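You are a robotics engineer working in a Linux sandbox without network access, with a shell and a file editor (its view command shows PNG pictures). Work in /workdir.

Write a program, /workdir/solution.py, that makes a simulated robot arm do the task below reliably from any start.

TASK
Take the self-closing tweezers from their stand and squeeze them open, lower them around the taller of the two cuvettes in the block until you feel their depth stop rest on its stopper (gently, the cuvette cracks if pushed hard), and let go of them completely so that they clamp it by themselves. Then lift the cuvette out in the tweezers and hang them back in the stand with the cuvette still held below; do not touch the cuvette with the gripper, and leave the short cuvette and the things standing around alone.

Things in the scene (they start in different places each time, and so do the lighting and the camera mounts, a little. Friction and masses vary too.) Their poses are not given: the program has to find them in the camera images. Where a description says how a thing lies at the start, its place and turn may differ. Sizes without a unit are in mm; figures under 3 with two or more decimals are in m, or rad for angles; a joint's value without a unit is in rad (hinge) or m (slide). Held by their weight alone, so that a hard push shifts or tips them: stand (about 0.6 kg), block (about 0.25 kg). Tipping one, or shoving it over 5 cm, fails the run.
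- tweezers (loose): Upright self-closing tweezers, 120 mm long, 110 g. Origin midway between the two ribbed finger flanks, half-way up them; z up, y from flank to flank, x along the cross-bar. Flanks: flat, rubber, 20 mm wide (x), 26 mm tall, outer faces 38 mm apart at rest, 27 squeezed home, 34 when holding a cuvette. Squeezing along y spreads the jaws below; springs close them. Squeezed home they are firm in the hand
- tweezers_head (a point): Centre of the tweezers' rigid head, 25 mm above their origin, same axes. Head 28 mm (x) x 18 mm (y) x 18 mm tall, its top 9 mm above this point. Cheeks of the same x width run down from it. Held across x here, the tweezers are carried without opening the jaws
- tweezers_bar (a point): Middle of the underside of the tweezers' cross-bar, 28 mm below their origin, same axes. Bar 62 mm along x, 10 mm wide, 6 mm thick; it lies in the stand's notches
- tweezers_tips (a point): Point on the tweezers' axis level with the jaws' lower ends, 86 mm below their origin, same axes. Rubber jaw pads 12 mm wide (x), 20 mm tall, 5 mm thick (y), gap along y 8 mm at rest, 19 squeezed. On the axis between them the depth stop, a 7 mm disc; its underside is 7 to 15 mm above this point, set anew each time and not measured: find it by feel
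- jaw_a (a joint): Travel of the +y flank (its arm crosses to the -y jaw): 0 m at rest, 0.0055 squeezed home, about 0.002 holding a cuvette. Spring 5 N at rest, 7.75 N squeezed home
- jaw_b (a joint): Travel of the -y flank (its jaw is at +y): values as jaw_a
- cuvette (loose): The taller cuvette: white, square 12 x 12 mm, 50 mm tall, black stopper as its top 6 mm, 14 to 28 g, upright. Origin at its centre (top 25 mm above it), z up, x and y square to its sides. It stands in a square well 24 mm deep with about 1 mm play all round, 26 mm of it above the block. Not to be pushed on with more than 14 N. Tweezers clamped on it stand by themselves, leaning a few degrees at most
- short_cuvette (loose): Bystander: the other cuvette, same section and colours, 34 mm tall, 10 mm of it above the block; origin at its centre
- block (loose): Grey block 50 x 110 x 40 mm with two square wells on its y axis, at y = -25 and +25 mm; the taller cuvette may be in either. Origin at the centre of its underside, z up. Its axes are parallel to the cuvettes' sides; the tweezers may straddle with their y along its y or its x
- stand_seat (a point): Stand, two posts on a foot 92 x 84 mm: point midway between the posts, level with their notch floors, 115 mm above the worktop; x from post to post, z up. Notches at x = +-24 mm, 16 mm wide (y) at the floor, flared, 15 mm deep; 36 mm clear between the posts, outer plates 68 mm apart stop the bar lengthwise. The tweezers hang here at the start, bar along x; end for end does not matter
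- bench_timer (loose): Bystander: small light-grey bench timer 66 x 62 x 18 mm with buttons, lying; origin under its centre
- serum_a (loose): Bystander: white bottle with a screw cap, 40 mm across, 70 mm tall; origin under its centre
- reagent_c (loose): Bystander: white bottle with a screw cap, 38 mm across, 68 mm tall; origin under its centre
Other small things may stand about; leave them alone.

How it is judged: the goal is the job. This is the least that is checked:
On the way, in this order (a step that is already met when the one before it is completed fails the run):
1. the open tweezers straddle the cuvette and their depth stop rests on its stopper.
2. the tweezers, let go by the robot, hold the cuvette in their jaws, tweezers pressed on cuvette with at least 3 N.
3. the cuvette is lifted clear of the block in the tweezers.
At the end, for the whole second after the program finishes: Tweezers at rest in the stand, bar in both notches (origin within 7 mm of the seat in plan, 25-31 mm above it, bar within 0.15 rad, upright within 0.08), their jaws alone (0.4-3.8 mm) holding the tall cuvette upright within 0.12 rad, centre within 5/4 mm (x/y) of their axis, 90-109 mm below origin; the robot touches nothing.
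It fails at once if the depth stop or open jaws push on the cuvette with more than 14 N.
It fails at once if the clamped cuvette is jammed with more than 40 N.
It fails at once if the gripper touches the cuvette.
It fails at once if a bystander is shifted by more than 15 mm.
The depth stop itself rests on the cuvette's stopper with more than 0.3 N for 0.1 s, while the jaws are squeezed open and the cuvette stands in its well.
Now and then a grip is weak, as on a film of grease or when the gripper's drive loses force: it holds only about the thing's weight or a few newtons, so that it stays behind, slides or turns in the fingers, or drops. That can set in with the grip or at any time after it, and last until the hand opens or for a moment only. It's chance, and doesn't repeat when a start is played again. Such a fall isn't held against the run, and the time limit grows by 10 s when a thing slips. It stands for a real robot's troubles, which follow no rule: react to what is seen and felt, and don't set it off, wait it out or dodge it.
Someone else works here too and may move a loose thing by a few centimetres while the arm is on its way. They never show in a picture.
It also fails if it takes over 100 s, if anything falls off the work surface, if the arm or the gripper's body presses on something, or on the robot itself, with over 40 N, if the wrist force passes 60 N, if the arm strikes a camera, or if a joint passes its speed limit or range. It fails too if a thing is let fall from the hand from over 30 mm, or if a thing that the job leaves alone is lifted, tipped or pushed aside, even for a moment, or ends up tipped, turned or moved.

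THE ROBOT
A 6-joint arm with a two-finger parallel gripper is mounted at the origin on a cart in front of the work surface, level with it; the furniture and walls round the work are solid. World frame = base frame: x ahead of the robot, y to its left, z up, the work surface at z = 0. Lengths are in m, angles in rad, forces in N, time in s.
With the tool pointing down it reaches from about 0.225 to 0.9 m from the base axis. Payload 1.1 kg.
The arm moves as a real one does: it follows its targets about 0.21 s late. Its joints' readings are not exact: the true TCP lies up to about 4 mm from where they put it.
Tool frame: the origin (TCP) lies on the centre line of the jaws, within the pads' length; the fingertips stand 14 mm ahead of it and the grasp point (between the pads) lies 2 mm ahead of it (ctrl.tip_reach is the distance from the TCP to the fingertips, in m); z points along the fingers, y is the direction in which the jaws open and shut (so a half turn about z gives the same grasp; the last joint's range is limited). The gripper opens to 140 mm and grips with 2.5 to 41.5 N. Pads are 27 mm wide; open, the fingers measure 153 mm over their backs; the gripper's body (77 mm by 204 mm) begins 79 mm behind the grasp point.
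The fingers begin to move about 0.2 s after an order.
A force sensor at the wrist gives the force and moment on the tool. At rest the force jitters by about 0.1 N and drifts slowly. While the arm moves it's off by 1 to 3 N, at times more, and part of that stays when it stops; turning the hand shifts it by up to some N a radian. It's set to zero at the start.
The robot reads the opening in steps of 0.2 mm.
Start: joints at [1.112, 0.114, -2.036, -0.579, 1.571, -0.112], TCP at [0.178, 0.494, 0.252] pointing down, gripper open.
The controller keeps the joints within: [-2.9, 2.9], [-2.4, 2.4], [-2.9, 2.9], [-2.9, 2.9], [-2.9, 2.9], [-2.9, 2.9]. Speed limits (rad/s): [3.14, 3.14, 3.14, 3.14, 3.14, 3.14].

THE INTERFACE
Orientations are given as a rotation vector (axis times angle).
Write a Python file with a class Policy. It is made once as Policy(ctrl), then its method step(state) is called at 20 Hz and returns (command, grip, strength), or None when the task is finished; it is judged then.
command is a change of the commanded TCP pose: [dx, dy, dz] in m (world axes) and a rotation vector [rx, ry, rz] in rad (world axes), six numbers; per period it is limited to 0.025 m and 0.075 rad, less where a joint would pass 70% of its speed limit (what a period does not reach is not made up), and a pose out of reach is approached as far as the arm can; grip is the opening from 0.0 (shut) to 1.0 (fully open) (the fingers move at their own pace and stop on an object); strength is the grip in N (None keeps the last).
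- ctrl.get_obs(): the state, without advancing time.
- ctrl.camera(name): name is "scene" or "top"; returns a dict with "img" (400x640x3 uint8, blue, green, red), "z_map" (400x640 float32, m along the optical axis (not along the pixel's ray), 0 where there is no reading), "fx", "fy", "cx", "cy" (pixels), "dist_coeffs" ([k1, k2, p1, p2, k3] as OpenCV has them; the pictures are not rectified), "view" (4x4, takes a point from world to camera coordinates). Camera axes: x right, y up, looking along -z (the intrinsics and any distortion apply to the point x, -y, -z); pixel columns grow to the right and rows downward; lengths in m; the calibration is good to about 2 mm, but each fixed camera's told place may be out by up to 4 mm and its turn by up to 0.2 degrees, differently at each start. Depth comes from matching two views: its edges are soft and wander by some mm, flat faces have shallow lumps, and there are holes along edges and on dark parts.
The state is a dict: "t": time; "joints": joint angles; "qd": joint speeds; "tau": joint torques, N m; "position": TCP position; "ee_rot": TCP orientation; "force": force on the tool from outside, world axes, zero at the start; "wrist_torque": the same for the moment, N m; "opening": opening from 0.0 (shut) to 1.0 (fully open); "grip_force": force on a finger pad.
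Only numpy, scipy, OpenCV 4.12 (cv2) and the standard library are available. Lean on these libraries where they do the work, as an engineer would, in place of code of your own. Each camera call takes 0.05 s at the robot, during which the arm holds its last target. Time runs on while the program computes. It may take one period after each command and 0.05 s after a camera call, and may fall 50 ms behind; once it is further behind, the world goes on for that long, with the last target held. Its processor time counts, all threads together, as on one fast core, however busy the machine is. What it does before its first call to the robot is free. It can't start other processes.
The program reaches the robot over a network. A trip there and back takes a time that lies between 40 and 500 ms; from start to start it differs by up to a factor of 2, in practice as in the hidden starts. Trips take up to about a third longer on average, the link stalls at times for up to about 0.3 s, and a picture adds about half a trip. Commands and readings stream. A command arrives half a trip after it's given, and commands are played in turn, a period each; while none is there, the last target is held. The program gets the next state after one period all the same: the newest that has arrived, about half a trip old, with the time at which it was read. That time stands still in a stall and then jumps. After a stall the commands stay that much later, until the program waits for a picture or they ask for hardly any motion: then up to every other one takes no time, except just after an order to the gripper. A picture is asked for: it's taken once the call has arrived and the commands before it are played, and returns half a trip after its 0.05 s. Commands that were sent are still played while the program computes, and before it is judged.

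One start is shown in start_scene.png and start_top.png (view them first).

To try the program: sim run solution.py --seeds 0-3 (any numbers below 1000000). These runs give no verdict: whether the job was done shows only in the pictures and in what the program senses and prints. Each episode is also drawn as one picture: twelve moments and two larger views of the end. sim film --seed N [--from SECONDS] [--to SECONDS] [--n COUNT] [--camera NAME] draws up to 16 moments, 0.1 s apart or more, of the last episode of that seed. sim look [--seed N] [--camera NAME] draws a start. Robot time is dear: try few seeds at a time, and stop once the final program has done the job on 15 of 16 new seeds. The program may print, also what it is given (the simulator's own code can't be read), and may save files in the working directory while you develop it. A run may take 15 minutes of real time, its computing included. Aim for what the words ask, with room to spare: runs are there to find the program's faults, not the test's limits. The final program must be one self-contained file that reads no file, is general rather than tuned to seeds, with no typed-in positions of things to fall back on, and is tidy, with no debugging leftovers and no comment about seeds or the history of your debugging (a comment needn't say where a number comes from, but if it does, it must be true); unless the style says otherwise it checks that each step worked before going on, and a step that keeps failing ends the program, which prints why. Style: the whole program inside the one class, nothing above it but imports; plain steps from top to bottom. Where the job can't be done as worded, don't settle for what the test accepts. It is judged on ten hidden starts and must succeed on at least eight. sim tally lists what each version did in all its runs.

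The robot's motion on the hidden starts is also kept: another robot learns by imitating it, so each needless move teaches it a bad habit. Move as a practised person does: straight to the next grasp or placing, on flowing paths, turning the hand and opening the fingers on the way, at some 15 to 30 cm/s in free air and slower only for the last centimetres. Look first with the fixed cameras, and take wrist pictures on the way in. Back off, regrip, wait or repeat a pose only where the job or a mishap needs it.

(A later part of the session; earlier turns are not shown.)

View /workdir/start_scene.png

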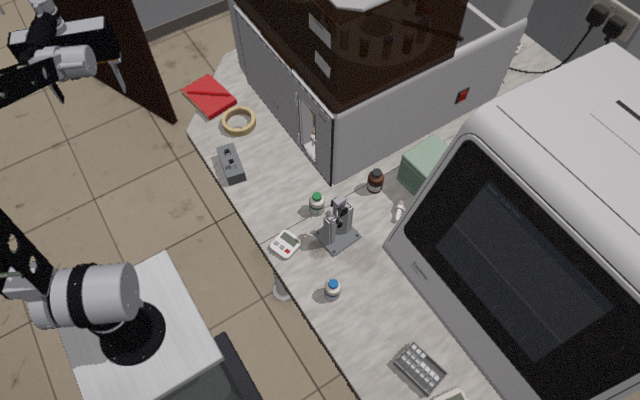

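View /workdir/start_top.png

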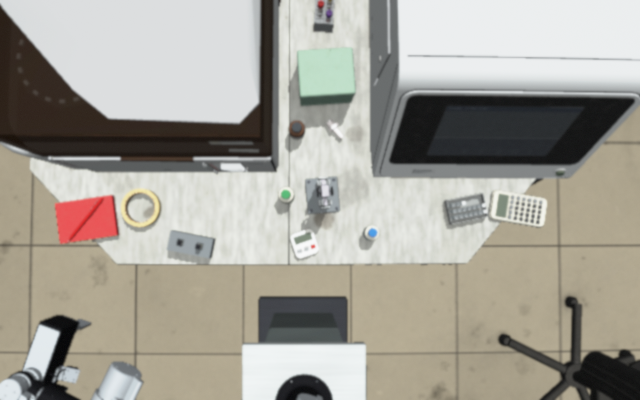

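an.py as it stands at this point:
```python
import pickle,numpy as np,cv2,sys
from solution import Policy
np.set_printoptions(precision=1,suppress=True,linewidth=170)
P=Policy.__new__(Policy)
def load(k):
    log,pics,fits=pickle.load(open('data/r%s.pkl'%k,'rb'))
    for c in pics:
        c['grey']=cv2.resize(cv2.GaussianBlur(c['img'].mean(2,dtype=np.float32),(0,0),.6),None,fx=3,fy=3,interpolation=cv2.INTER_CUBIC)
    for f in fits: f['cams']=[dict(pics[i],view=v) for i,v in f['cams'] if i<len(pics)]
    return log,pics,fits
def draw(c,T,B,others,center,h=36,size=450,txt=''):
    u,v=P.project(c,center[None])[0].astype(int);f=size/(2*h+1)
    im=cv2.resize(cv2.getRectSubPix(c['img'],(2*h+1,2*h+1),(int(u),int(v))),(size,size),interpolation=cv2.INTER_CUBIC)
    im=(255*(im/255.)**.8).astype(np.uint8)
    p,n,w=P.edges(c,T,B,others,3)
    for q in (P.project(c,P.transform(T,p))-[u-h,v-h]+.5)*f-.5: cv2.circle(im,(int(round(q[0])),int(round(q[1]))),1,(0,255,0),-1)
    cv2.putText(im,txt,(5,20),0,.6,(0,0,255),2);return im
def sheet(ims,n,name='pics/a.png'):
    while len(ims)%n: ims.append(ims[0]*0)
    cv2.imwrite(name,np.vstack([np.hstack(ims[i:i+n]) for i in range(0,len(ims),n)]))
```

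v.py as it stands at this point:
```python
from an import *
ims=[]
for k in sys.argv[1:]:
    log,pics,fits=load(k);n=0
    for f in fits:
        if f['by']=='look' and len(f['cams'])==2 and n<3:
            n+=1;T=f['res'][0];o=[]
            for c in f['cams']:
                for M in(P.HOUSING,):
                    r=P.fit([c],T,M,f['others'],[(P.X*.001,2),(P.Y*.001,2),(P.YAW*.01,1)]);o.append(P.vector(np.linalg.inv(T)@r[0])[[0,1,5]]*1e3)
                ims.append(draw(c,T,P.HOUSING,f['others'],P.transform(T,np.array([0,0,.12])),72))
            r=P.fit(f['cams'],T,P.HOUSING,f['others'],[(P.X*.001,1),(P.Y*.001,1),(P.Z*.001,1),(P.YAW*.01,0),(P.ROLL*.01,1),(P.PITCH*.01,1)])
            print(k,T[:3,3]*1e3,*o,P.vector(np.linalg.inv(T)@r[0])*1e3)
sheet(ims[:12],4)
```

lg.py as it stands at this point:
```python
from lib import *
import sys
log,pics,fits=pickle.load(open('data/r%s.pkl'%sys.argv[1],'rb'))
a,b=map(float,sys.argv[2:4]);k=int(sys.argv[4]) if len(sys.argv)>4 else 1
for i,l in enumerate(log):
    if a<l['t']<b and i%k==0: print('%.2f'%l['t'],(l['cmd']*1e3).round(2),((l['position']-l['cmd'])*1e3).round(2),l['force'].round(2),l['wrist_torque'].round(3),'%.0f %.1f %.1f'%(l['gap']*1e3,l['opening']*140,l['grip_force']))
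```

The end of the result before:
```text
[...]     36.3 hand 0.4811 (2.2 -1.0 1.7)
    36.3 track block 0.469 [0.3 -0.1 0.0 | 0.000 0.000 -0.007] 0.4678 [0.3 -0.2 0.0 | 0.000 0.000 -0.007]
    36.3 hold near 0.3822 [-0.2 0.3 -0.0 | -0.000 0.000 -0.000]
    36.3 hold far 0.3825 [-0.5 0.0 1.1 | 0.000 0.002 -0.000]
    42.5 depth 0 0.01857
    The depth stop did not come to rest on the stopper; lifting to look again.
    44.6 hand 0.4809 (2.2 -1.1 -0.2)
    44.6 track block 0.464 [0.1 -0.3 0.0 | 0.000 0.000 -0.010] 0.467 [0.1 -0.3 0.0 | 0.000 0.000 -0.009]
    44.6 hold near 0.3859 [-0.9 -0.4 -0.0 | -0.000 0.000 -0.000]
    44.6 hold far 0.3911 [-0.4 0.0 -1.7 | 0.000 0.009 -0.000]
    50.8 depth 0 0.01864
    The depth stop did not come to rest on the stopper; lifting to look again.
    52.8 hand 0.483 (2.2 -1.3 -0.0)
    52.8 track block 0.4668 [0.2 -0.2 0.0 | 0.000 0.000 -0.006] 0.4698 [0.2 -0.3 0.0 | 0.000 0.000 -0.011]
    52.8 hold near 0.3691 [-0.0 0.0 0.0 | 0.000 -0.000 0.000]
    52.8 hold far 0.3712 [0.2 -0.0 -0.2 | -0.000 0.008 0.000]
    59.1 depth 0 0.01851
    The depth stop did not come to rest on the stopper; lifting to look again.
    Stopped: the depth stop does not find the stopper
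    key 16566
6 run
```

```bash
cd /workdir; cat > v.py <<'E'
from an import *
ims=[]
for k in sys.argv[1:]:
    log,pics,fits=load(k);seen=set()
    for i,f in enumerate(fits):
        key=(f['by'],len(f['axes']),len(f['model']))
        if f['by'] in('check_hold','lift_by_head','hang_up') and key not in seen and len(f['axes'])==2:
            seen.add(key);T=f['res'][0]
            ims.append(draw(f['cams'][0],T,f['model'],f['others'],P.transform(T,np.array([0,0,-.055 if len(f['model'])>2 else .04])),28,300,k+f['by']))
    while len(ims)%5: ims.append(ims[0]*0)
sheet(ims,5)
E
python3 v.py 6118 19667 12196 10843 10929 16566
```

View /workdir/pics/a.png

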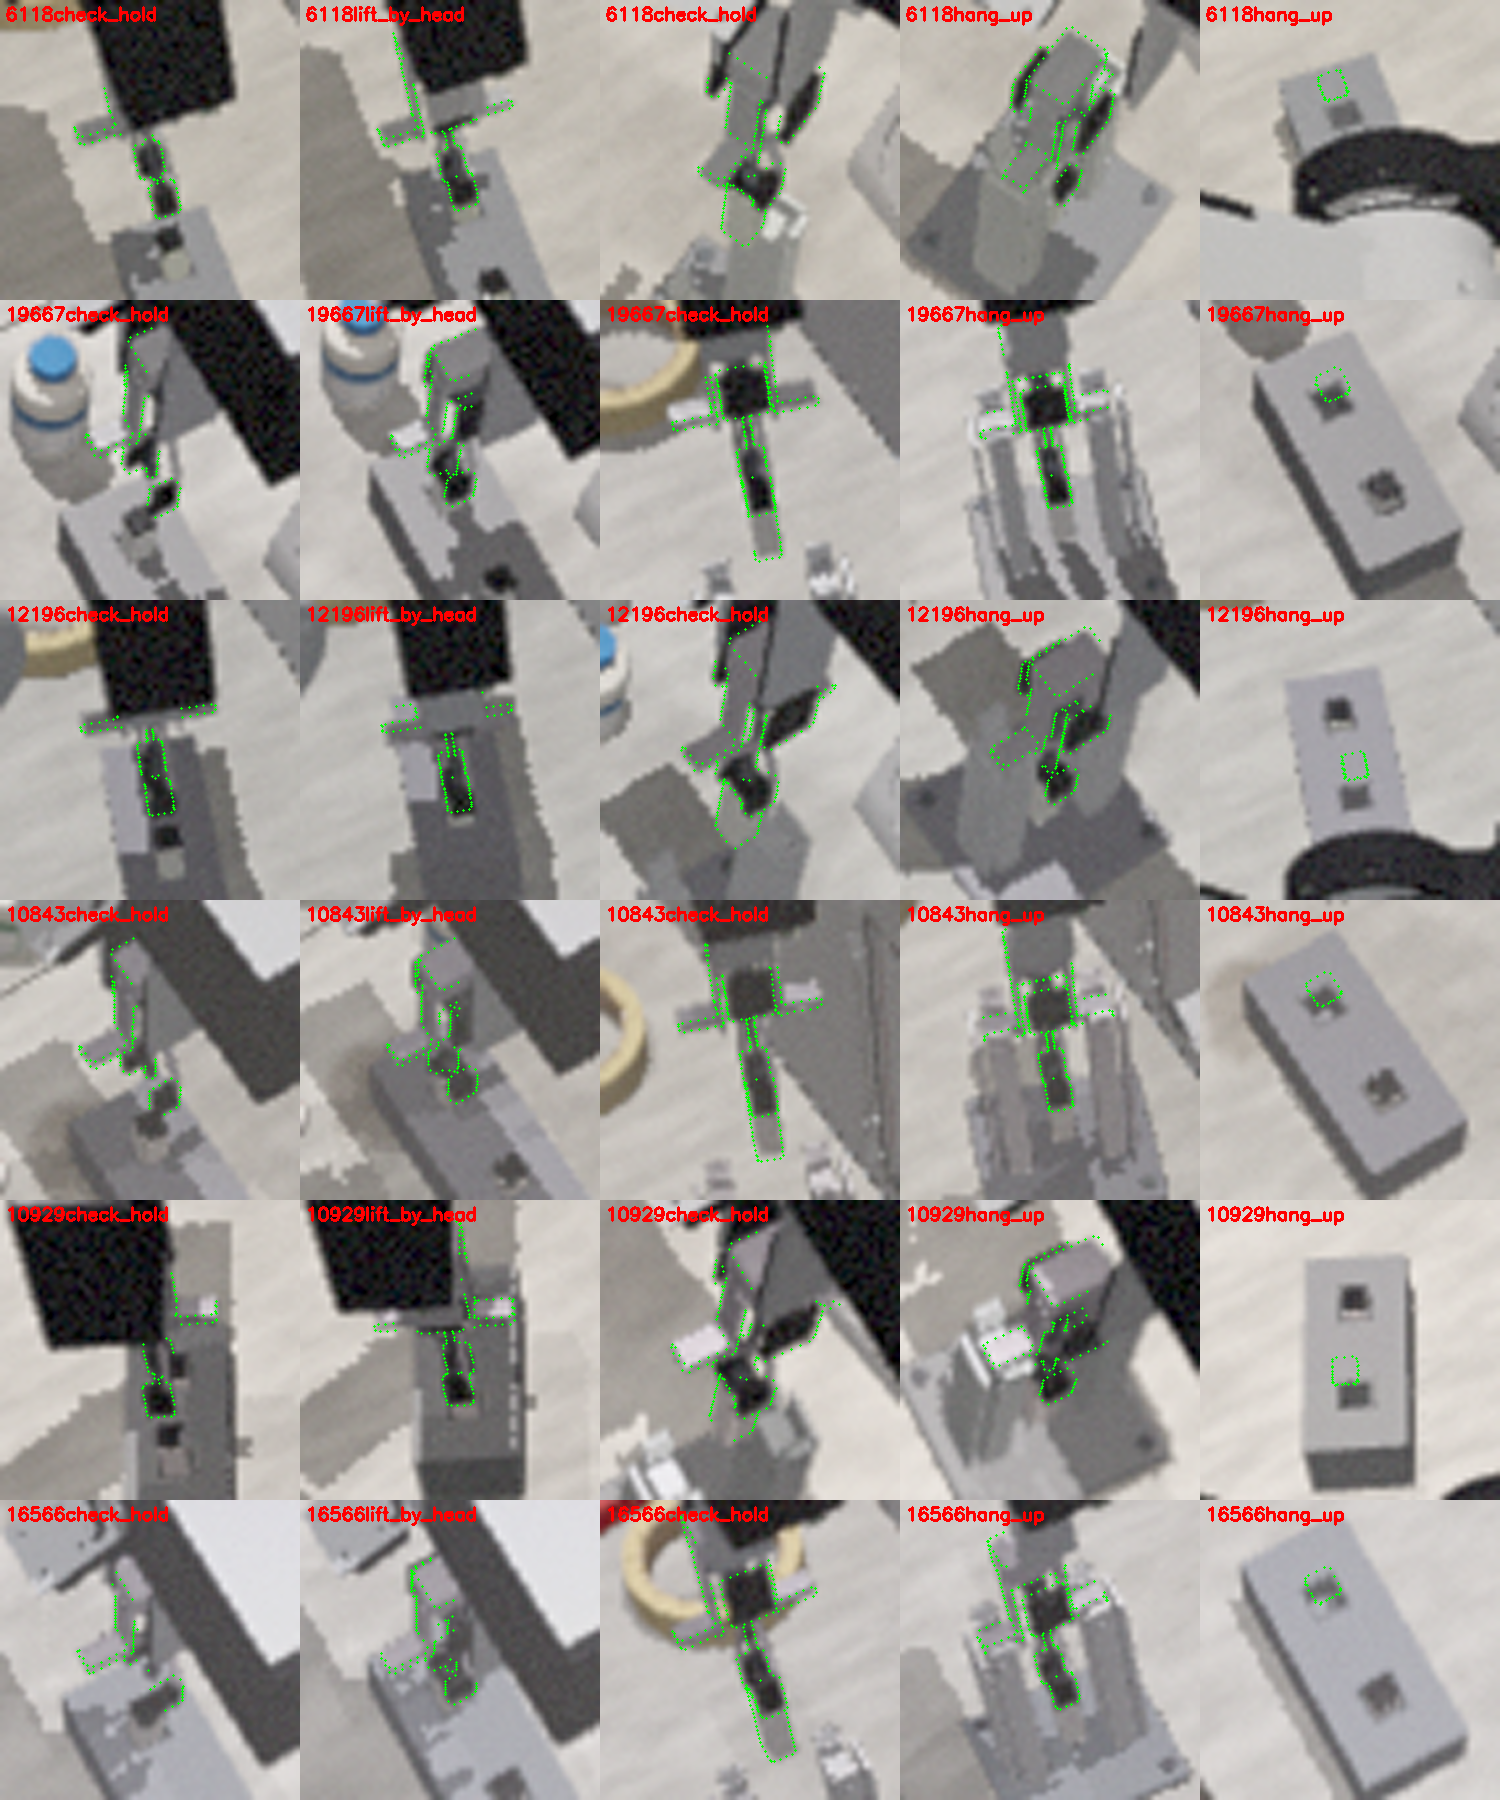

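```bash
cd /workdir; cat > v.py <<'E'
from an import *
WELL=[(0,25,40,7,7,.1,.25,.25)]
for k in sys.argv[1:]:
    log,pics,fits=load(k)
    for a,b in zip(pics[2:10],pics[3:]):
        if a['name']=='scene' and b['name']=='top': print(k,'%.2f %.2f'%(a['st']['t'],b['st']['t']),(a['st']['position']-b['st']['position'])*1e3,end=' | ')
    print()
    f=[f for f in fits if f['by']=='hang_up' and len(f['model'])==2][0]
    for c in (f['cams'][0],dict(pics[1],view=f['cams'][0]['view'])):
        print('   ',[round(P.fit([c],f['guess'],M,f['others'],[(P.X*.0007,0),(P.Y*.0007,0)])[1],2) for M in(P.TALL,WELL)],end='')
    print()
E
python3 v.py 6118 19667 12196 10843 10929 16566; python3 lg.py 16566 20.6 27.6 2
```

```text
6118 4.85 5.16 [-0.1  0.4  0.2] | 6118 10.47 10.77 [ 0.1 -0.1  0.3] | 6118 21.48 21.82 [0.  0.4 0.2] | 
    [np.float64(-0.02), np.float64(0.45)]    [np.float64(0.51), np.float64(-0.11)]
19667 3.75 4.01 [-0.3  0.3  0.1] | 19667 9.18 9.47 [0.1 0.2 0.3] | 19667 20.32 20.62 [ 0.2 -0.7  0.5] | 
    [np.float64(0.01), np.float64(0.58)]    [np.float64(0.49), np.float64(0.09)]
12196 5.01 5.42 [-0.1  0.4  0.2] | 12196 10.99 11.42 [ 0.1 -0.1  0.3] | 12196 24.07 24.46 [0.  0.5 0.2] | 
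    [np.float64(-0.03), np.float64(0.55)]    [np.float64(0.53), np.float64(0.17)]
10843 3.97 4.47 [-0.5  0.5  0.2] | 10843 9.72 10.16 [0.1 0.1 0.3] | 10843 22.75 23.18 [ 0.  -0.5  0.2] | 
    [np.float64(0.03), np.float64(0.4)]    [np.float64(0.44), np.float64(0.15)]
10929 5.27 5.67 [-0.1  0.5  0.2] | 10929 11.22 11.60 [ 0.1 -0.2  0.3] | 10929 23.02 23.44 [0.  0.4 0.2] | 
    [np.float64(-0.05), np.float64(0.57)]    [np.float64(0.52), np.float64(0.11)]
16566 3.73 4.13 [-0.4  0.4  0.1] | 16566 9.70 10.16 [0.1 0.1 0.3] | 16566 21.40 21.77 [-0.  -0.5  0.1] | 
    [np.float64(0.19), np.float64(0.38)]    [np.float64(0.44), np.float64(0.23)]
20.62 [438.83 192.99 304.27] [ -0.97 -68.37   1.16] [-1.21 -1.28 -1.25] [-0.073  0.009  0.014] 0 17.9 30.0
20.71 [438.83 192.99 304.27] [ -0.69 -51.03   1.37] [-0.47 -0.57 -0.18] [-0.04   0.013  0.005] 0 17.9 30.0
20.78 [438.83 192.99 304.27] [ -0.55 -36.23   1.34] [-0.69 -0.33 -0.27] [ 0.002  0.013 -0.   ] 0 17.9 30.0
20.92 [438.83 192.99 304.27] [ -0.61 -15.32   1.1 ] [-0.16  0.58 -0.39] [ 0.05  -0.013  0.012] 0 17.9 30.0
22.01 [439.06 193.06 304.32] [-0.05  0.07  0.43] [ 0.16 -0.51 -0.98] [-0.04   0.006  0.017] 0 17.9 30.0
22.11 [439.3  193.09 301.55] [-0.29  0.05  3.2 ] [-0.02 -0.26 -1.24] [-0.036 -0.     0.009] 0 17.9 30.0
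22.21 [439.86 193.16 294.58] [-0.84 -0.02 10.18] [ 0.25 -0.08 -1.08] [-0.027 -0.003  0.017] 0 17.9 30.0
22.32 [440.54 193.25 283.39] [-1.52 -0.1  21.37] [ 0.24 -0.4  -1.26] [-0.013  0.003 -0.004] 0 17.9 30.0
22.40 [441.06 193.31 269.86] [-1.94 -0.14 34.9 ] [-0.35 -0.27 -1.22] [-0.027  0.002  0.009] 0 17.9 30.0
22.51 [441.26 193.34 255.87] [-1.4   0.06 48.7 ] [-0.22 -0.5  -0.82] [-0.024  0.017 -0.009] 0 17.9 30.0
22.62 [441.29 193.34 241.87] [-0.93  0.21 59.08] [ 0.2  -0.42 -1.15] [-0.015 -0.005  0.01 ] 0 17.9 30.0
22.71 [441.29 193.34 227.92] [-0.75  0.26 66.07] [-0.36  0.37 -1.06] [-0.027  0.011 -0.   ] 0 17.9 30.0
22.80 [441.29 193.34 214.72] [-0.48  0.34 69.47] [ 0.01  0.07 -0.84] [-0.032  0.007  0.022] 0 17.9 30.0
22.88 [441.29 193.34 203.66] [-0.2   0.43 70.19] [ 0.2   0.77 -0.9 ] [-0.027 -0.004  0.011] 0 17.9 30.0
23.01 [441.29 193.34 195.48] [ 0.11  0.52 61.68] [ 0.17  0.73 -0.88] [-0.025  0.     0.012] 0 17.9 30.0
23.11 [441.29 193.34 189.58] [ 0.2   0.55 53.81] [-0.79 -0.47 -1.01] [-0.027  0.004  0.015] 0 17.9 30.0
23.22 [441.29 193.34 184.95] [ 0.18  0.54 43.62] [ 0.03 -0.84 -0.84] [-0.034  0.006  0.009] 0 17.9 30.0
23.32 [441.29 193.34 181.59] [ 0.03  0.5  34.26] [-0.13 -0.14 -1.35] [-0.028  0.001 -0.006] 0 17.9 30.0
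23.42 [441.29 193.34 179.82] [-0.14  0.44 25.25] [-0.28 -0.45 -1.87] [-0.031  0.006  0.008] 0 17.9 30.0
23.51 [441.29 193.34 179.31] [-0.22  0.42 18.07] [-0.08 -0.6  -1.43] [-0.022  0.005  0.001] 0 17.9 30.0
23.60 [441.29 193.34 179.27] [-0.13  0.45 12.35] [ 0.36 -0.59 -0.36] [-0.021 -0.004  0.015] 0 17.9 30.0
23.71 [441.29 193.34 179.27] [-0.09  0.51  7.18] [-0.34 -0.67 -1.33] [-0.02   0.002 -0.004] 0 17.9 30.0
23.82 [441.29 193.34 179.27] [-0.13  0.51  3.55] [-0.21  0.1  -1.13] [-0.018 -0.004  0.009] 0 17.9 30.0
23.92 [441.29 193.34 179.07] [-0.08  0.39  1.85] [ 0.04 -0.43 -1.7 ] [-0.033 -0.016  0.034] 0 17.9 30.0
24.02 [441.29 193.34 178.67] [0.02 0.27 1.43] [ 0.57 -0.23 -1.42] [-0.024  0.001  0.012] 0 17.9 30.0
24.10 [441.29 193.34 178.27] [0.08 0.2  1.54] [ 0.34 -0.55 -1.14] [-0.036 -0.012  0.03 ] 0 17.9 30.0
24.21 [441.29 193.34 177.87] [0.09 0.16 1.75] [ 0.12 -0.68 -1.23] [-0.041 -0.013  0.007] 0 17.9 30.0
24.30 [441.29 193.34 177.47] [0.09 0.13 2.  ] [ 0.34 -0.88 -1.17] [-0.025  0.008  0.014] 0 17.9 30.0
24.42 [441.29 193.34 177.12] [0.07 0.11 2.  ] [-0.05 -0.77 -0.94] [-0.042  0.009  0.027] 0 17.9 30.0
24.52 [441.29 193.34 176.72] [0.03 0.1  1.98] [ 0.21 -0.78 -1.21] [-0.035 -0.009  0.02 ] 0 17.9 30.0
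24.59 [441.29 193.34 176.43] [0.01 0.09 1.95] [ 0.36 -0.91 -1.29] [-0.03  -0.001  0.021] 0 17.9 30.0
24.70 [441.29 193.34 176.03] [0.   0.09 1.91] [ 0.04 -0.85 -1.12] [-0.042 -0.004  0.022] 0 17.9 30.0
24.82 [441.29 193.34 175.63] [0.   0.09 1.86] [ 0.   -0.82 -0.72] [-0.036  0.014  0.008] 0 17.9 30.0
24.92 [441.29 193.34 175.23] [0.   0.09 1.89] [ 0.2  -0.7  -1.01] [-0.037  0.002  0.017] 0 17.9 30.0
25.01 [441.29 193.34 174.83] [-0.    0.09  1.97] [-0.35 -0.33 -0.91] [-0.045  0.008  0.014] 0 17.9 30.0
25.11 [441.29 193.34 174.46] [0.01 0.09 1.99] [ 0.12 -0.27 -0.55] [-0.035  0.013  0.013] 0 17.9 30.0
25.21 [441.29 193.34 174.1 ] [0.   0.09 1.97] [ 0.3  -0.21 -0.41] [-0.047  0.009  0.016] 0 17.9 30.0
25.31 [441.29 193.34 173.7 ] [0.   0.09 1.97] [ 0.05 -0.42 -0.49] [-0.036  0.018 -0.002] 0 17.9 30.0
25.41 [441.29 193.34 173.3 ] [-0.    0.09  1.98] [ 0.03 -0.08 -0.72] [-0.027  0.01   0.007] 0 17.9 30.0
25.51 [441.29 193.34 172.9 ] [-0.    0.09  1.99] [ 0.21 -0.33 -0.97] [-0.023 -0.005  0.006] 0 17.9 30.0
25.61 [441.29 193.34 172.51] [0.   0.09 2.  ] [ 0.06 -0.15 -1.33] [-0.021 -0.015  0.004] 0 17.9 30.0
25.71 [441.29 193.34 172.33] [0.19 0.13 2.  ] [ 0.17 -0.54 -0.39] [-0.074  0.036  0.003] 0 17.9 30.0
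25.81 [441.29 193.34 175.27] [ 0.46  0.22 -1.  ] [-0.42 -0.35  1.56] [-0.077  0.142  0.016] 0 17.9 30.0
25.92 [441.29 193.34 175.27] [ 0.76  0.32 -1.04] [-0.64 -0.8   3.47] [-0.096  0.205  0.015] 0 17.9 30.0
26.00 [441.29 193.34 175.27] [ 0.91  0.34 -1.21] [-0.51 -0.89  3.94] [-0.149  0.105  0.007] 0 17.9 30.0
26.10 [441.29 193.34 174.27] [ 0.92  0.33 -0.6 ] [-0.04 -1.18  3.94] [-0.158 -0.043  0.019] 0 17.9 30.0
26.22 [441.29 193.34 174.27] [ 0.78  0.3  -0.79] [ 1.17 -0.4   3.34] [-0.059 -0.237  0.007] 0 17.9 30.0
26.29 [441.29 193.34 174.27] [ 0.03  0.12 -0.83] [ 0.83 -0.37  2.1 ] [ 0.034 -0.166  0.013] 0 17.9 30.0
26.38 [441.29 193.34 174.27] [-0.75 -0.11 -0.82] [ 0.15 -0.22 -0.12] [-0.02  -0.076  0.019] 0 17.9 30.0
26.52 [441.29 193.34 174.27] [-1.02 -0.2  -0.78] [ 0.14 -0.45 -1.21] [-0.035 -0.006  0.021] 0 17.9 30.0
26.61 [441.29 193.34 174.27] [-1.02 -0.19 -0.77] [-0.06 -0.4  -0.99] [-0.014  0.004  0.021] 18 17.9 30.0
26.71 [441.29 193.34 174.27] [-0.87 -0.15 -0.66] [ 0.15 -0.44 -1.03] [-0.035  0.005  0.013] 35 17.9 30.0
26.81 [441.29 193.34 174.27] [-0.68 -0.09 -0.52] [ 0.31 -0.49 -0.91] [-0.025 -0.008  0.014] 52 17.9 30.0
26.91 [441.29 193.34 174.27] [-0.58 -0.06 -0.45] [-0.14 -0.23 -0.9 ] [-0.036  0.     0.006] 60 17.9 30.0
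27.01 [441.29 193.34 174.27] [-0.52 -0.04 -0.41] [ 0.15 -0.32 -0.9 ] [-0.034 -0.009  0.01 ] 60 17.9 30.0
27.11 [441.28 193.34 174.71] [-0.48 -0.03 -0.83] [ 0.19 -0.54 -0.98] [-0.029 -0.004  0.005] 60 17.9 30.0
27.21 [441.25 193.34 177.49] [ 0.    0.11 -3.23] [-0.17 -0.97  0.41] [-0.03   0.006  0.014] 60 26.6 0.0
27.28 [441.17 193.33 184.49] [  0.26   0.16 -10.08] [ 0.11 -0.25  0.51] [-0.038 -0.001  0.011] 60 38.3 0.0
27.39 [441.05 193.32 195.37] [  0.39   0.18 -20.95] [ 0.06 -0.25  0.05] [-0.048  0.014  0.001] 60 55.5 0.0
27.51 [440.92 193.31 206.56] [  0.54   0.19 -32.1 ] [-0.09 -0.24 -0.09] [-0.034  0.006  0.019] 60 59.7 0.0
```

```bash
cd /workdir; rm -f pics/look_*; for s in $(seq 100 139); do f=$(sim look --seed $s --camera top | awk '{print $2}'); cp $f pics/L$s.png; done; python3 - <<'E'
import cv2,numpy as np
ims=[]
for s in range(100,140):
    im=cv2.imread(f'pics/L{s}.png')[145:275,140:500].copy();cv2.putText(im,str(s),(2,125),0,.5,(0,0,255),1);ims.append(im)
cv2.imwrite('pics/a.png',np.vstack([np.hstack(ims[i:i+5]) for i in range(0,40,5)]))
E
rm pics/L1* pics/look_*
```

View /workdir/pics/a.png

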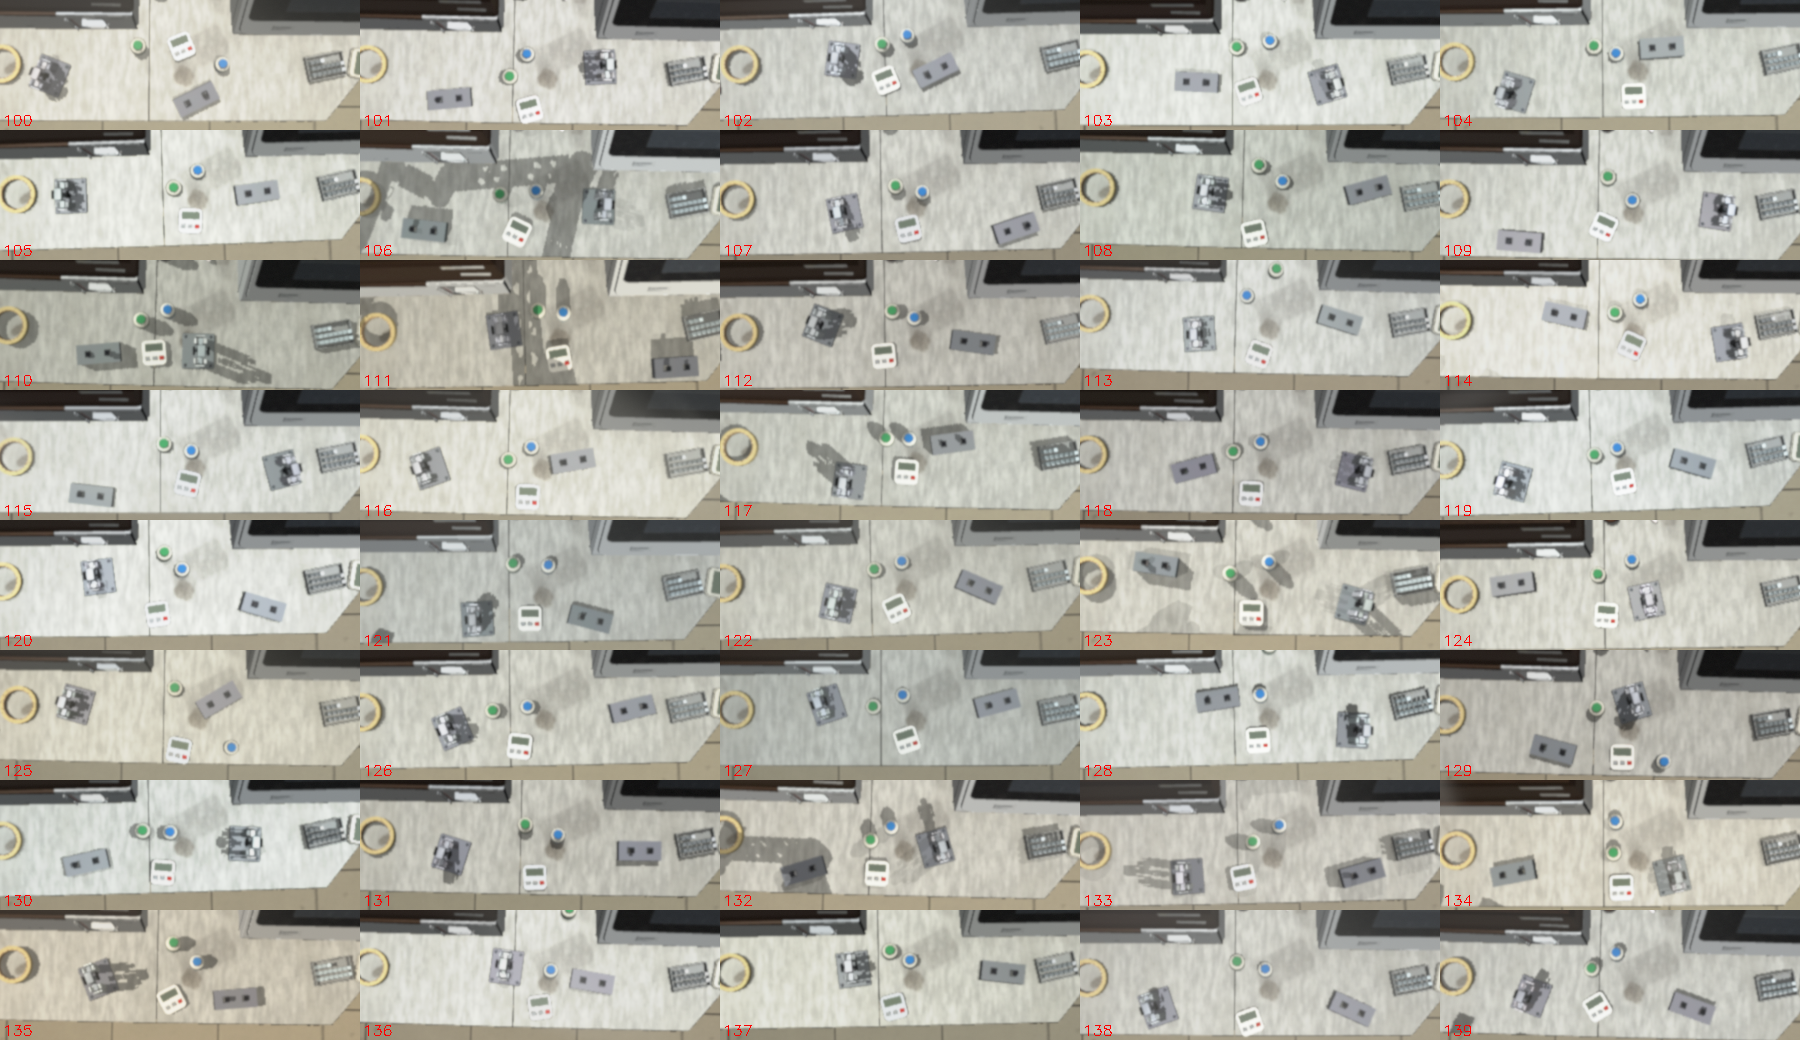

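```bash
cd /workdir; python3 lg.py 12196 16.4 19.0; echo; python3 lg.py 10843 16.6 17.7;echo; python3 lg.py 10929 16.6 17.6; echo;python3 lg.py 12196 19.8 21.4 
```

```text
16.43 [474.09 198.79 138.88] [-0.   -0.02  1.96] [-0.53 -0.32 -0.99] [-0.023  0.002  0.001] 0 26.6 30.0
16.48 [474.09 198.79 138.68] [-0.   -0.02  2.  ] [-0.2  -0.44 -0.93] [-0.011 -0.007 -0.011] 0 26.6 30.0
16.52 [474.09 198.79 138.59] [0.1  0.01 2.  ] [-0.26 -0.65 -0.33] [-0.033  0.03  -0.006] 0 26.6 30.0
16.56 [474.09 198.79 141.59] [ 0.21  0.04 -1.  ] [-0.56 -0.58 -0.07] [-0.057  0.041 -0.003] 0 26.6 30.0
16.62 [474.09 198.79 141.59] [ 0.4   0.09 -1.03] [-0.49 -0.64  1.07] [-0.07   0.06  -0.008] 0 26.6 30.0
16.68 [474.09 198.79 141.59] [ 0.57  0.14 -1.05] [-0.54 -0.81  1.77] [-0.077  0.092 -0.004] 0 26.6 30.0
16.73 [474.09 198.79 141.59] [ 0.7   0.18 -1.07] [-0.61 -0.88  2.74] [-0.104  0.094 -0.013] 0 26.6 30.0
16.77 [474.09 198.79 141.59] [ 0.85  0.22 -1.09] [-0.65 -0.92  3.41] [-0.126  0.128  0.002] 0 26.6 30.0
16.83 [474.09 198.79 141.59] [ 1.04  0.27 -1.13] [-0.77 -0.71  4.59] [-0.126  0.129 -0.016] 0 26.6 30.0
16.88 [474.09 198.79 140.59] [ 1.19  0.31 -0.16] [-1.01 -0.86  5.48] [-0.15   0.143 -0.011] 0 26.6 30.0
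16.93 [474.09 198.79 140.59] [ 1.23  0.32 -0.16] [-0.89 -0.66  5.94] [-0.133  0.143 -0.01 ] 0 26.6 30.0
16.97 [474.09 198.79 140.59] [ 1.22  0.32 -0.15] [-0.91 -0.9   5.45] [-0.139  0.135  0.007] 0 26.6 30.0
17.03 [474.09 198.79 140.59] [ 0.86  0.22 -0.11] [-0.56 -0.46  4.13] [-0.113  0.116 -0.013] 0 26.6 30.0
17.08 [474.09 198.79 140.59] [ 0.47  0.11 -0.09] [-0.21 -0.23  3.16] [-0.09   0.085 -0.01 ] 0 26.6 30.0
17.12 [474.09 198.79 140.59] [ 0.24  0.05 -0.08] [ 0.09 -0.6   2.32] [-0.081  0.057  0.002] 0 26.6 30.0
17.18 [474.09 198.79 140.59] [-0.05 -0.04 -0.05] [0.29 0.08 0.94] [-0.041 -0.011 -0.   ] 0 26.6 30.0
17.22 [474.09 198.79 140.59] [-0.17 -0.07 -0.03] [ 0.29 -0.13  0.9 ] [-0.03  -0.032  0.007] 0 26.6 30.0
17.28 [474.09 198.79 140.59] [-0.19 -0.08 -0.03] [ 0.3  -0.34  0.52] [-0.029 -0.052  0.005] 0 26.6 30.0
17.32 [474.09 198.79 140.59] [-0.2  -0.06 -0.03] [0.52 0.   0.65] [-0.024 -0.061  0.004] 0 26.6 30.0
17.38 [474.09 198.79 140.59] [-0.2  -0.06 -0.03] [ 0.2  -0.29  0.78] [-0.032 -0.062 -0.007] 27 26.6 30.0
17.43 [474.09 198.79 140.59] [-0.19 -0.06 -0.03] [ 0.21 -0.23  0.93] [-0.034 -0.066 -0.004] 28 26.6 30.0
17.48 [474.09 198.79 140.59] [-0.2  -0.06 -0.03] [ 0.21 -0.36  0.98] [-0.029 -0.052  0.001] 29 26.6 30.0
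17.52 [474.09 198.79 140.59] [-0.2  -0.06 -0.03] [ 0.5  -0.09  0.51] [-0.033 -0.063  0.003] 31 26.6 30.0
17.58 [474.09 198.79 140.59] [-0.19 -0.06 -0.03] [ 0.23 -0.22  0.75] [-0.027 -0.042 -0.005] 32 26.6 30.0
17.63 [474.09 198.79 140.59] [-0.17 -0.05 -0.01] [ 0.56 -0.41  0.41] [-0.035 -0.041 -0.004] 33 26.6 30.0
17.67 [474.09 198.79 140.59] [-0.16 -0.05 -0.01] [ 0.44 -0.25  0.15] [-0.025 -0.033 -0.001] 34 26.6 30.0
17.71 [474.09 198.79 140.59] [-0.15 -0.05 -0.  ] [ 0.28 -0.03 -0.03] [-0.026 -0.041 -0.001] 35 26.6 30.0
17.78 [474.09 198.79 140.59] [-0.13 -0.04  0.01] [ 0.35 -0.04 -0.23] [-0.011 -0.025  0.009] 36 26.6 30.0
17.83 [474.09 198.79 140.59] [-0.14 -0.04 -0.  ] [ 0.17 -0.16  0.11] [-0.023 -0.033  0.02 ] 38 26.6 30.0
17.87 [474.09 198.79 140.59] [-0.14 -0.04 -0.  ] [ 0.17 -0.15 -0.11] [-0.035 -0.022 -0.02 ] 39 26.6 30.0
17.92 [474.09 198.79 140.59] [-0.15 -0.05 -0.01] [ 0.35  0.1  -0.27] [-0.026 -0.026  0.005] 40 27.4 7.7
17.98 [474.09 198.79 140.59] [-0.16 -0.05 -0.02] [0.46 0.16 0.1 ] [-0.019 -0.029  0.002] 60 28.6 7.4
18.02 [474.09 198.79 140.59] [-0.15 -0.05 -0.01] [ 0.47 -0.12 -0.14] [-0.036 -0.023 -0.007] 60 29.7 7.1
18.08 [474.09 198.79 140.59] [-0.13 -0.    0.01] [ 0.4  -0.03 -0.25] [ 0.014 -0.022  0.001] 60 31.2 6.6
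18.12 [474.09 198.79 140.59] [-0.12  0.05  0.03] [ 0.17  0.08 -0.24] [ 0.057 -0.034 -0.004] 60 32.1 6.3
18.18 [474.09 198.79 140.59] [-0.06  0.1   0.08] [ 0.55 -0.23  0.05] [ 0.097 -0.056 -0.003] 60 33.4 5.8
18.23 [474.09 198.79 140.59] [-0.11  0.1   0.03] [ 0.44  0.04 -0.92] [ 0.1   -0.062 -0.   ] 60 34.7 3.0
18.28 [474.08 198.79 140.67] [-0.15  0.07 -0.11] [ 0.37 -0.33 -0.11] [-0.01  -0.009 -0.006] 60 35.8 0.0
18.32 [474.08 198.8  141.04] [-0.16  0.05 -0.49] [ 0.58 -0.21 -0.15] [ 0.001 -0.013  0.008] 60 36.7 0.0
18.38 [474.08 198.83 141.99] [-0.15  0.02 -1.44] [ 0.67 -0.24 -0.1 ] [-0.011  0.002 -0.005] 60 38.0 0.0
18.43 [474.06 198.89 143.82] [-0.13 -0.03 -3.26] [ 0.43 -0.52  0.03] [-0.032 -0.01  -0.   ] 60 39.0 0.0
18.48 [474.04 198.98 146.67] [-0.11 -0.12 -6.11] [ 0.65 -0.42 -0.29] [-0.013 -0.025 -0.003] 60 43.2 0.0
18.53 [474.01 199.09 150.44] [-0.09 -0.23 -9.89] [ 0.63 -0.41 -0.15] [-0.022 -0.004  0.002] 60 51.8 0.0
18.58 [473.98 199.22 154.78] [ -0.06  -0.37 -14.22] [ 0.65 -0.8  -0.35] [-0.015 -0.01   0.004] 60 57.1 0.0
18.63 [473.95 199.36 159.18] [ -0.02  -0.5  -18.62] [ 0.62 -0.65 -0.28] [-0.012 -0.008 -0.003] 60 58.9 0.0
18.67 [473.92 199.48 163.11] [  0.    -0.62 -22.56] [ 0.72 -0.4  -0.17] [-0.017 -0.001  0.006] 60 59.5 0.0
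18.73 [473.9  199.57 166.19] [  0.03  -0.72 -25.63] [ 0.83 -0.42 -0.14] [-0.009 -0.02  -0.001] 60 59.8 0.0
18.75 [473.89 199.64 168.24] [  0.04  -0.78 -27.69] [ 0.58 -0.67 -0.16] [-0.017 -0.002  0.007] 60 59.8 0.0
18.82 [473.88 199.67 169.38] [ -0.45  -0.96 -28.78] [ 0.45 -0.47 -0.47] [-0.016 -0.005 -0.011] 60 60.0 0.0
18.88 [473.87 199.69 169.87] [ -0.99  -1.13 -28.53] [-0.14 -0.   -0.81] [-0.016  0.001 -0.009] 60 60.0 0.0
18.92 [473.87 199.69 170.  ] [ -1.07  -1.16 -27.13] [ 0.06 -0.49 -0.3 ] [-0.009  0.     0.004] 60 60.0 0.0
18.97 [473.87 199.69 170.02] [ -0.85  -1.13 -24.28] [-0.16  0.26 -0.25] [-0.014 -0.    -0.002] 60 60.0 0.0

16.65 [489.21 -82.62 137.52] [-0.16  0.05  0.01] [0.2  0.49 0.08] [ 0.001 -0.032  0.005] 34 26.6 30.0
16.70 [489.21 -82.62 137.52] [-0.15  0.04  0.02] [0.09 0.38 0.06] [ 0.007 -0.029 -0.001] 35 26.6 30.0
16.73 [489.21 -82.62 137.52] [-0.15  0.04  0.02] [-0.11  0.48 -0.07] [ 0.002 -0.03  -0.001] 36 26.6 30.0
16.77 [489.21 -82.62 137.52] [-0.15  0.04  0.02] [0.07 0.52 0.02] [-0.001 -0.042 -0.019] 38 26.6 30.0
16.83 [489.21 -82.62 137.52] [-0.15  0.04  0.02] [ 0.23  0.19 -0.08] [ 0.002 -0.039  0.005] 39 26.6 30.0
16.86 [489.21 -82.62 137.52] [-0.15  0.04  0.02] [0.22 0.45 0.03] [ 0.003 -0.023 -0.003] 40 26.6 30.0
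16.93 [489.21 -82.62 137.52] [-0.14  0.04  0.02] [0.12 0.31 0.06] [ 0.003 -0.024 -0.013] 60 28.5 7.4
16.97 [489.21 -82.62 137.52] [-0.14  0.04  0.02] [-0.21  0.49 -0.04] [ 0.002 -0.016 -0.003] 60 29.2 7.2
17.05 [489.21 -82.62 137.52] [-0.14  0.04  0.02] [0.28 0.32 0.07] [ 0.018 -0.022 -0.009] 60 31.0 6.7
17.09 [489.21 -82.62 137.52] [-0.14  0.04  0.03] [ 0.06  0.45 -0.18] [ 0.008 -0.029 -0.008] 60 31.9 6.5
17.14 [489.21 -82.62 137.52] [-0.12  0.07  0.02] [-0.12  0.92  0.55] [ 0.138 -0.003 -0.006] 60 33.2 5.8
17.19 [489.21 -82.62 137.52] [-0.1   0.03  0.02] [ 0.42  0.54 -0.5 ] [ 0.009 -0.049 -0.006] 60 34.3 4.4
17.23 [489.21 -82.62 137.6 ] [-0.17  0.01 -0.14] [ 0.01  0.14 -0.05] [-0.014 -0.001 -0.   ] 60 35.2 0.0
17.30 [489.2  -82.62 137.97] [-0.19 -0.01 -0.58] [ 0.13  0.46 -0.11] [0.01 0.01 0.01] 60 36.7 0.0
17.34 [489.19 -82.62 138.92] [-0.18 -0.03 -1.54] [-0.13  0.44 -0.12] [ 0.01  -0.004 -0.001] 60 37.8 0.0
17.40 [489.16 -82.61 140.75] [-0.15 -0.04 -3.38] [0.17 0.43 0.23] [ 0.008 -0.006  0.001] 60 39.0 0.0
17.45 [489.13 -82.61 143.6 ] [-0.11 -0.05 -6.23] [ 0.17  0.53 -0.03] [ 0.002 -0.017 -0.005] 60 42.2 0.0
17.49 [489.07 -82.6  147.37] [ -0.06  -0.05 -10.  ] [ 0.32  0.53 -0.21] [ 0.004 -0.016 -0.   ] 60 48.7 0.0
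17.55 [489.01 -82.59 151.7 ] [  0.    -0.06 -14.33] [ 0.42  0.4  -0.3 ] [ 0.004 -0.01   0.003] 60 56.6 0.0
17.60 [488.95 -82.59 156.09] [  0.06  -0.07 -18.72] [ 0.35  0.03 -0.04] [ 0.015 -0.015 -0.017] 60 58.8 0.0
17.64 [488.9  -82.58 160.02] [  0.11  -0.08 -22.65] [-0.03  0.3  -0.24] [ 0.008 -0.014 -0.003] 60 59.5 0.0

16.63 [439.76 136.23 144.02] [-0.02 -0.02  0.02] [ 0.11 -0.45  1.61] [-0.057 -0.039 -0.017] 38 26.6 30.0
16.68 [439.76 136.23 144.02] [-0.02 -0.02  0.01] [ 0.19 -0.46  1.46] [-0.041 -0.037 -0.011] 39 26.6 30.0
16.76 [439.76 136.23 144.02] [-0.03 -0.03  0.01] [ 0.32 -0.61  1.78] [-0.048 -0.041 -0.014] 40 27.7 7.6
16.81 [439.76 136.23 144.02] [-0.05 -0.03 -0.  ] [ 0.27 -1.02  2.16] [-0.051 -0.025 -0.015] 60 28.8 7.3
16.85 [439.76 136.23 144.02] [-0.04 -0.03  0.01] [ 0.3  -0.71  1.64] [-0.049 -0.014 -0.01 ] 60 29.7 7.1
16.90 [439.76 136.23 144.02] [-0.04 -0.03  0.01] [ 0.12 -0.73  2.01] [-0.038 -0.011 -0.013] 60 31.0 6.8
16.95 [439.76 136.23 144.02] [-0.04 -0.03  0.  ] [ 0.11 -0.87  1.85] [-0.079  0.003 -0.014] 60 32.1 6.4
17.00 [439.76 136.23 144.02] [-0.05 -0.11 -0.01] [ 0.17 -0.92  2.38] [-0.17   0.094  0.002] 60 33.4 5.7
17.03 [439.76 136.23 144.02] [-0.05 -0.15 -0.01] [-0.18 -1.23  2.73] [-0.208  0.097 -0.01 ] 60 34.1 5.3
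17.09 [439.76 136.24 144.09] [-0.22 -0.17 -0.23] [ 0.28 -0.29  0.46] [-0.035 -0.007  0.001] 60 35.4 0.0
17.13 [439.76 136.26 144.46] [-0.39 -0.22 -0.73] [ 0.06 -0.54  0.37] [-0.038 -0.012 -0.01 ] 60 36.3 0.0
17.17 [439.74 136.3  145.42] [-0.46 -0.28 -1.74] [ 0.59 -0.59  0.31] [-0.029 -0.014 -0.01 ] 60 37.0 0.0
17.25 [439.71 136.39 147.24] [-0.47 -0.38 -3.6 ] [ 0.29 -0.51  0.55] [-0.023 -0.016 -0.011] 60 39.0 0.0
17.30 [439.66 136.52 150.09] [-0.42 -0.51 -6.45] [ 0.45 -0.39  0.23] [-0.036 -0.03  -0.011] 60 42.2 0.0
17.34 [439.59 136.7  153.86] [ -0.36  -0.69 -10.22] [ 0.41 -0.28  0.29] [-0.02  -0.027 -0.02 ] 60 48.7 0.0
17.40 [439.52 136.9  158.2 ] [ -0.28  -0.89 -14.55] [ 0.1 -0.5  0.4] [-0.038 -0.02  -0.01 ] 60 56.6 0.0
17.45 [439.44 137.11 162.59] [ -0.2   -1.1  -18.95] [ 0.32 -0.5   0.12] [-0.043 -0.026 -0.005] 60 58.8 0.0
17.50 [439.37 137.29 166.53] [ -0.14  -1.28 -22.89] [ 0.41 -0.43  0.24] [-0.039 -0.03  -0.011] 60 59.7 0.0
17.54 [439.32 137.44 169.61] [ -0.08  -1.43 -25.96] [ 0.4  -0.36  0.02] [-0.033 -0.034 -0.011] 60 59.8 0.0

19.84 [473.79 199.63 169.72] [0.02 0.03 0.1 ] [ 0.27 -0.26 -0.32] [-0.019 -0.007  0.002] 0 60.0 0.0
19.91 [473.79 199.63 169.72] [0.03 0.04 0.16] [ 0.13 -0.26 -0.38] [-0.023 -0.012  0.006] 0 60.0 0.0
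19.95 [473.79 199.63 169.72] [0.04 0.05 0.19] [ 0.1  -0.29 -0.31] [-0.014 -0.013  0.003] 0 60.0 0.0
20.01 [473.79 199.63 169.72] [0.04 0.05 0.21] [ 0.22 -0.09 -0.19] [-0.022 -0.004 -0.005] 0 60.0 0.0
20.06 [473.79 199.63 169.72] [0.05 0.06 0.23] [-0.01 -0.06 -0.16] [-0.003  0.     0.006] 0 60.0 0.0
20.11 [473.79 199.63 169.72] [0.05 0.06 0.24] [-0.2  -0.22 -0.32] [-0.015 -0.016  0.003] 0 60.0 0.0
20.16 [473.79 199.63 169.72] [0.06 0.06 0.26] [ 0.08 -0.33 -0.41] [-0.013 -0.003 -0.004] 0 60.0 0.0
20.20 [473.79 199.63 169.72] [0.06 0.06 0.26] [ 0.1  -0.14 -0.34] [-0.021  0.005 -0.01 ] 0 59.1 0.0
20.26 [473.79 199.63 169.72] [0.06 0.06 0.27] [-0.08 -0.33 -0.2 ] [-0.012  0.001 -0.004] 0 51.1 0.0
20.30 [473.79 199.63 169.72] [0.06 0.06 0.27] [-0.02 -0.16 -0.13] [-0.022  0.001 -0.011] 0 43.2 0.0
20.36 [473.79 199.63 169.72] [0.06 0.06 0.27] [ 0.08 -0.26 -0.44] [-0.02  -0.017  0.01 ] 0 31.0 0.0
20.41 [473.79 199.63 169.72] [0.07 0.11 0.29] [-0.17  1.34  0.44] [ 0.203  0.016 -0.012] 0 20.3 0.2
20.46 [473.79 199.63 169.79] [0.09 0.05 0.23] [ 0.15 -0.21 -0.87] [ 0.009  0.013 -0.002] 0 17.9 30.0
20.50 [473.79 199.63 170.16] [ 0.09  0.05 -0.14] [-0.2  -0.12 -0.75] [ 0.016  0.013 -0.003] 0 17.9 30.0
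20.53 [473.79 199.63 171.12] [ 0.1   0.05 -1.09] [-0.17  0.04 -0.72] [ 0.014  0.003 -0.003] 0 17.9 30.0
20.60 [473.79 199.63 172.94] [ 0.1   0.05 -2.92] [-0.03 -0.27 -0.65] [ 0.023 -0.008  0.   ] 0 17.9 30.0
20.66 [473.79 199.63 175.86] [ 0.1   0.05 -5.83] [-0.2  -0.28 -0.81] [ 0.011 -0.     0.004] 0 17.9 30.0
20.71 [473.79 199.63 179.94] [ 0.1   0.05 -9.92] [ 0.23 -0.32 -0.59] [ 0.025 -0.015 -0.006] 0 17.9 30.0
20.76 [473.79 199.63 185.12] [  0.1    0.05 -15.09] [ 0.02 -0.19 -0.7 ] [ 0.017  0.002 -0.003] 0 17.9 30.0
20.78 [473.79 199.63 191.16] [  0.1    0.05 -21.14] [-0.02 -0.44 -0.63] [0.028 0.006 0.002] 0 17.9 30.0
20.85 [473.79 199.63 197.79] [  0.09   0.05 -27.77] [ 0.07 -0.19 -0.62] [ 0.015 -0.024  0.   ] 0 17.9 30.0
20.90 [473.79 199.63 204.72] [ -0.02   0.02 -34.66] [ 0.38 -0.26 -1.58] [ 0.023 -0.064 -0.01 ] 0 17.9 30.0
20.95 [473.79 199.63 211.72] [ -0.27  -0.05 -41.54] [ 0.49  0.01 -1.77] [ 0.071 -0.042  0.005] 0 17.9 30.0
21.00 [473.79 199.63 218.72] [ -0.46  -0.1  -47.97] [ 0.17  0.37 -2.06] [ 0.097 -0.047 -0.004] 0 17.9 30.0
21.04 [473.79 199.63 225.72] [ -0.53  -0.12 -53.92] [-0.23  0.44 -2.46] [ 0.1   -0.032  0.007] 0 17.9 30.0
21.10 [473.79 199.63 232.72] [ -0.51  -0.12 -58.4 ] [-0.36  0.01 -1.88] [ 0.098 -0.026  0.008] 0 17.9 30.0
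21.12 [473.79 199.63 239.72] [ -0.48  -0.11 -63.91] [ 0.23  0.31 -2.18] [ 0.081 -0.033  0.004] 0 17.9 30.0
21.21 [473.79 199.63 246.72] [ -0.31  -0.08 -64.18] [ 0.74 -0.32 -2.44] [-0.003 -0.01  -0.001] 0 17.9 30.0
21.26 [473.79 199.63 253.72] [ -0.16  -0.03 -65.97] [-0.19  0.36 -2.18] [-0.032  0.015 -0.   ] 0 17.9 30.0
21.28 [473.79 199.63 260.72] [ -0.08  -0.01 -70.11] [-0.52  0.13 -1.7 ] [-0.026 -0.    -0.002] 0 17.9 30.0
21.35 [473.79 199.63 267.72] [  0.12   0.05 -68.9 ] [-0.17  0.01 -2.49] [-0.024 -0.005 -0.001] 0 17.9 30.0
```

```bash
cd /workdir; cat > rel.py <<'E'
from an import *
for k in sys.argv[1:]:
    log,pics,fits=load(k)
    i=next(i for i in range(50,len(log)) if 27<log[i]['opening']*140<30 and log[i-1]['opening']*140<27 and log[i]['gap']>.02)
    f=[f for f in fits if f['by']=='check_hold'][0];d=(np.linalg.inv(f['guess'])@f['res'][0])[:3,3]*1e3
    R=f['guess'][:3,:3];t0=np.mean([l['wrist_torque'] for l in log[i-3:i+1]],0)
    print(k,'y=%.2f'%f['guess'][1,3],d[:2],' '.join('%.1f:%+.0f/%.0f'%(l['opening']*140,((l['wrist_torque']-t0)@R)[0]*1e3,l['grip_force']) for l in log[i+1:i+9]))
E
python3 rel.py 14748 6118 19667 12196 10843 10929 16566
```

```text
14748 y=-0.27 [-0.1 -1.1] 29.4:-30/7 30.8:-12/7 31.7:-0/7 33.2:+87/6 34.1:+120/5 35.2:-85/1 36.1:-79/0 37.2:-69/0
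6118 y=0.18 [0.6 2.4] 27.7:+7/8 29.9:+0/7 31.2:+2/7 32.3:+4/6 33.6:+1/6 34.7:-63/3 35.9:-0/0 36.9:+5/0
19667 y=-0.11 [-0.9 -1.2] 28.1:+2/7 29.2:-6/7 29.9:+5/7 31.6:+4/7 32.7:-11/6 33.9:-7/6 34.7:+22/2 36.1:-3/0
12196 y=0.20 [-0.4  1.1] 28.6:+5/7 29.7:-12/7 31.2:+34/7 32.1:+79/6 33.4:+124/6 34.7:+129/3 35.8:+8/0 36.7:+20/0
10843 y=-0.08 [-0.3 -0. ] 29.2:-0/7 31.0:+16/7 31.9:+6/7 33.2:+136/6 34.3:+7/4 35.2:-17/0 36.7:+7/0 37.8:+8/0
10929 y=0.14 [-1.4  1.2] 28.8:-9/7 29.7:-13/7 31.0:-5/7 32.1:-47/6 33.4:-172/6 34.1:-206/5 35.4:-4/0 36.3:-4/0
16566 y=-0.18 [-0.3  0.4] 28.8:+3/7 29.9:+1/7 31.0:-2/7 32.3:+31/6 33.6:+131/6 34.7:+178/3 35.6:+9/0 37.0:+16/0
```

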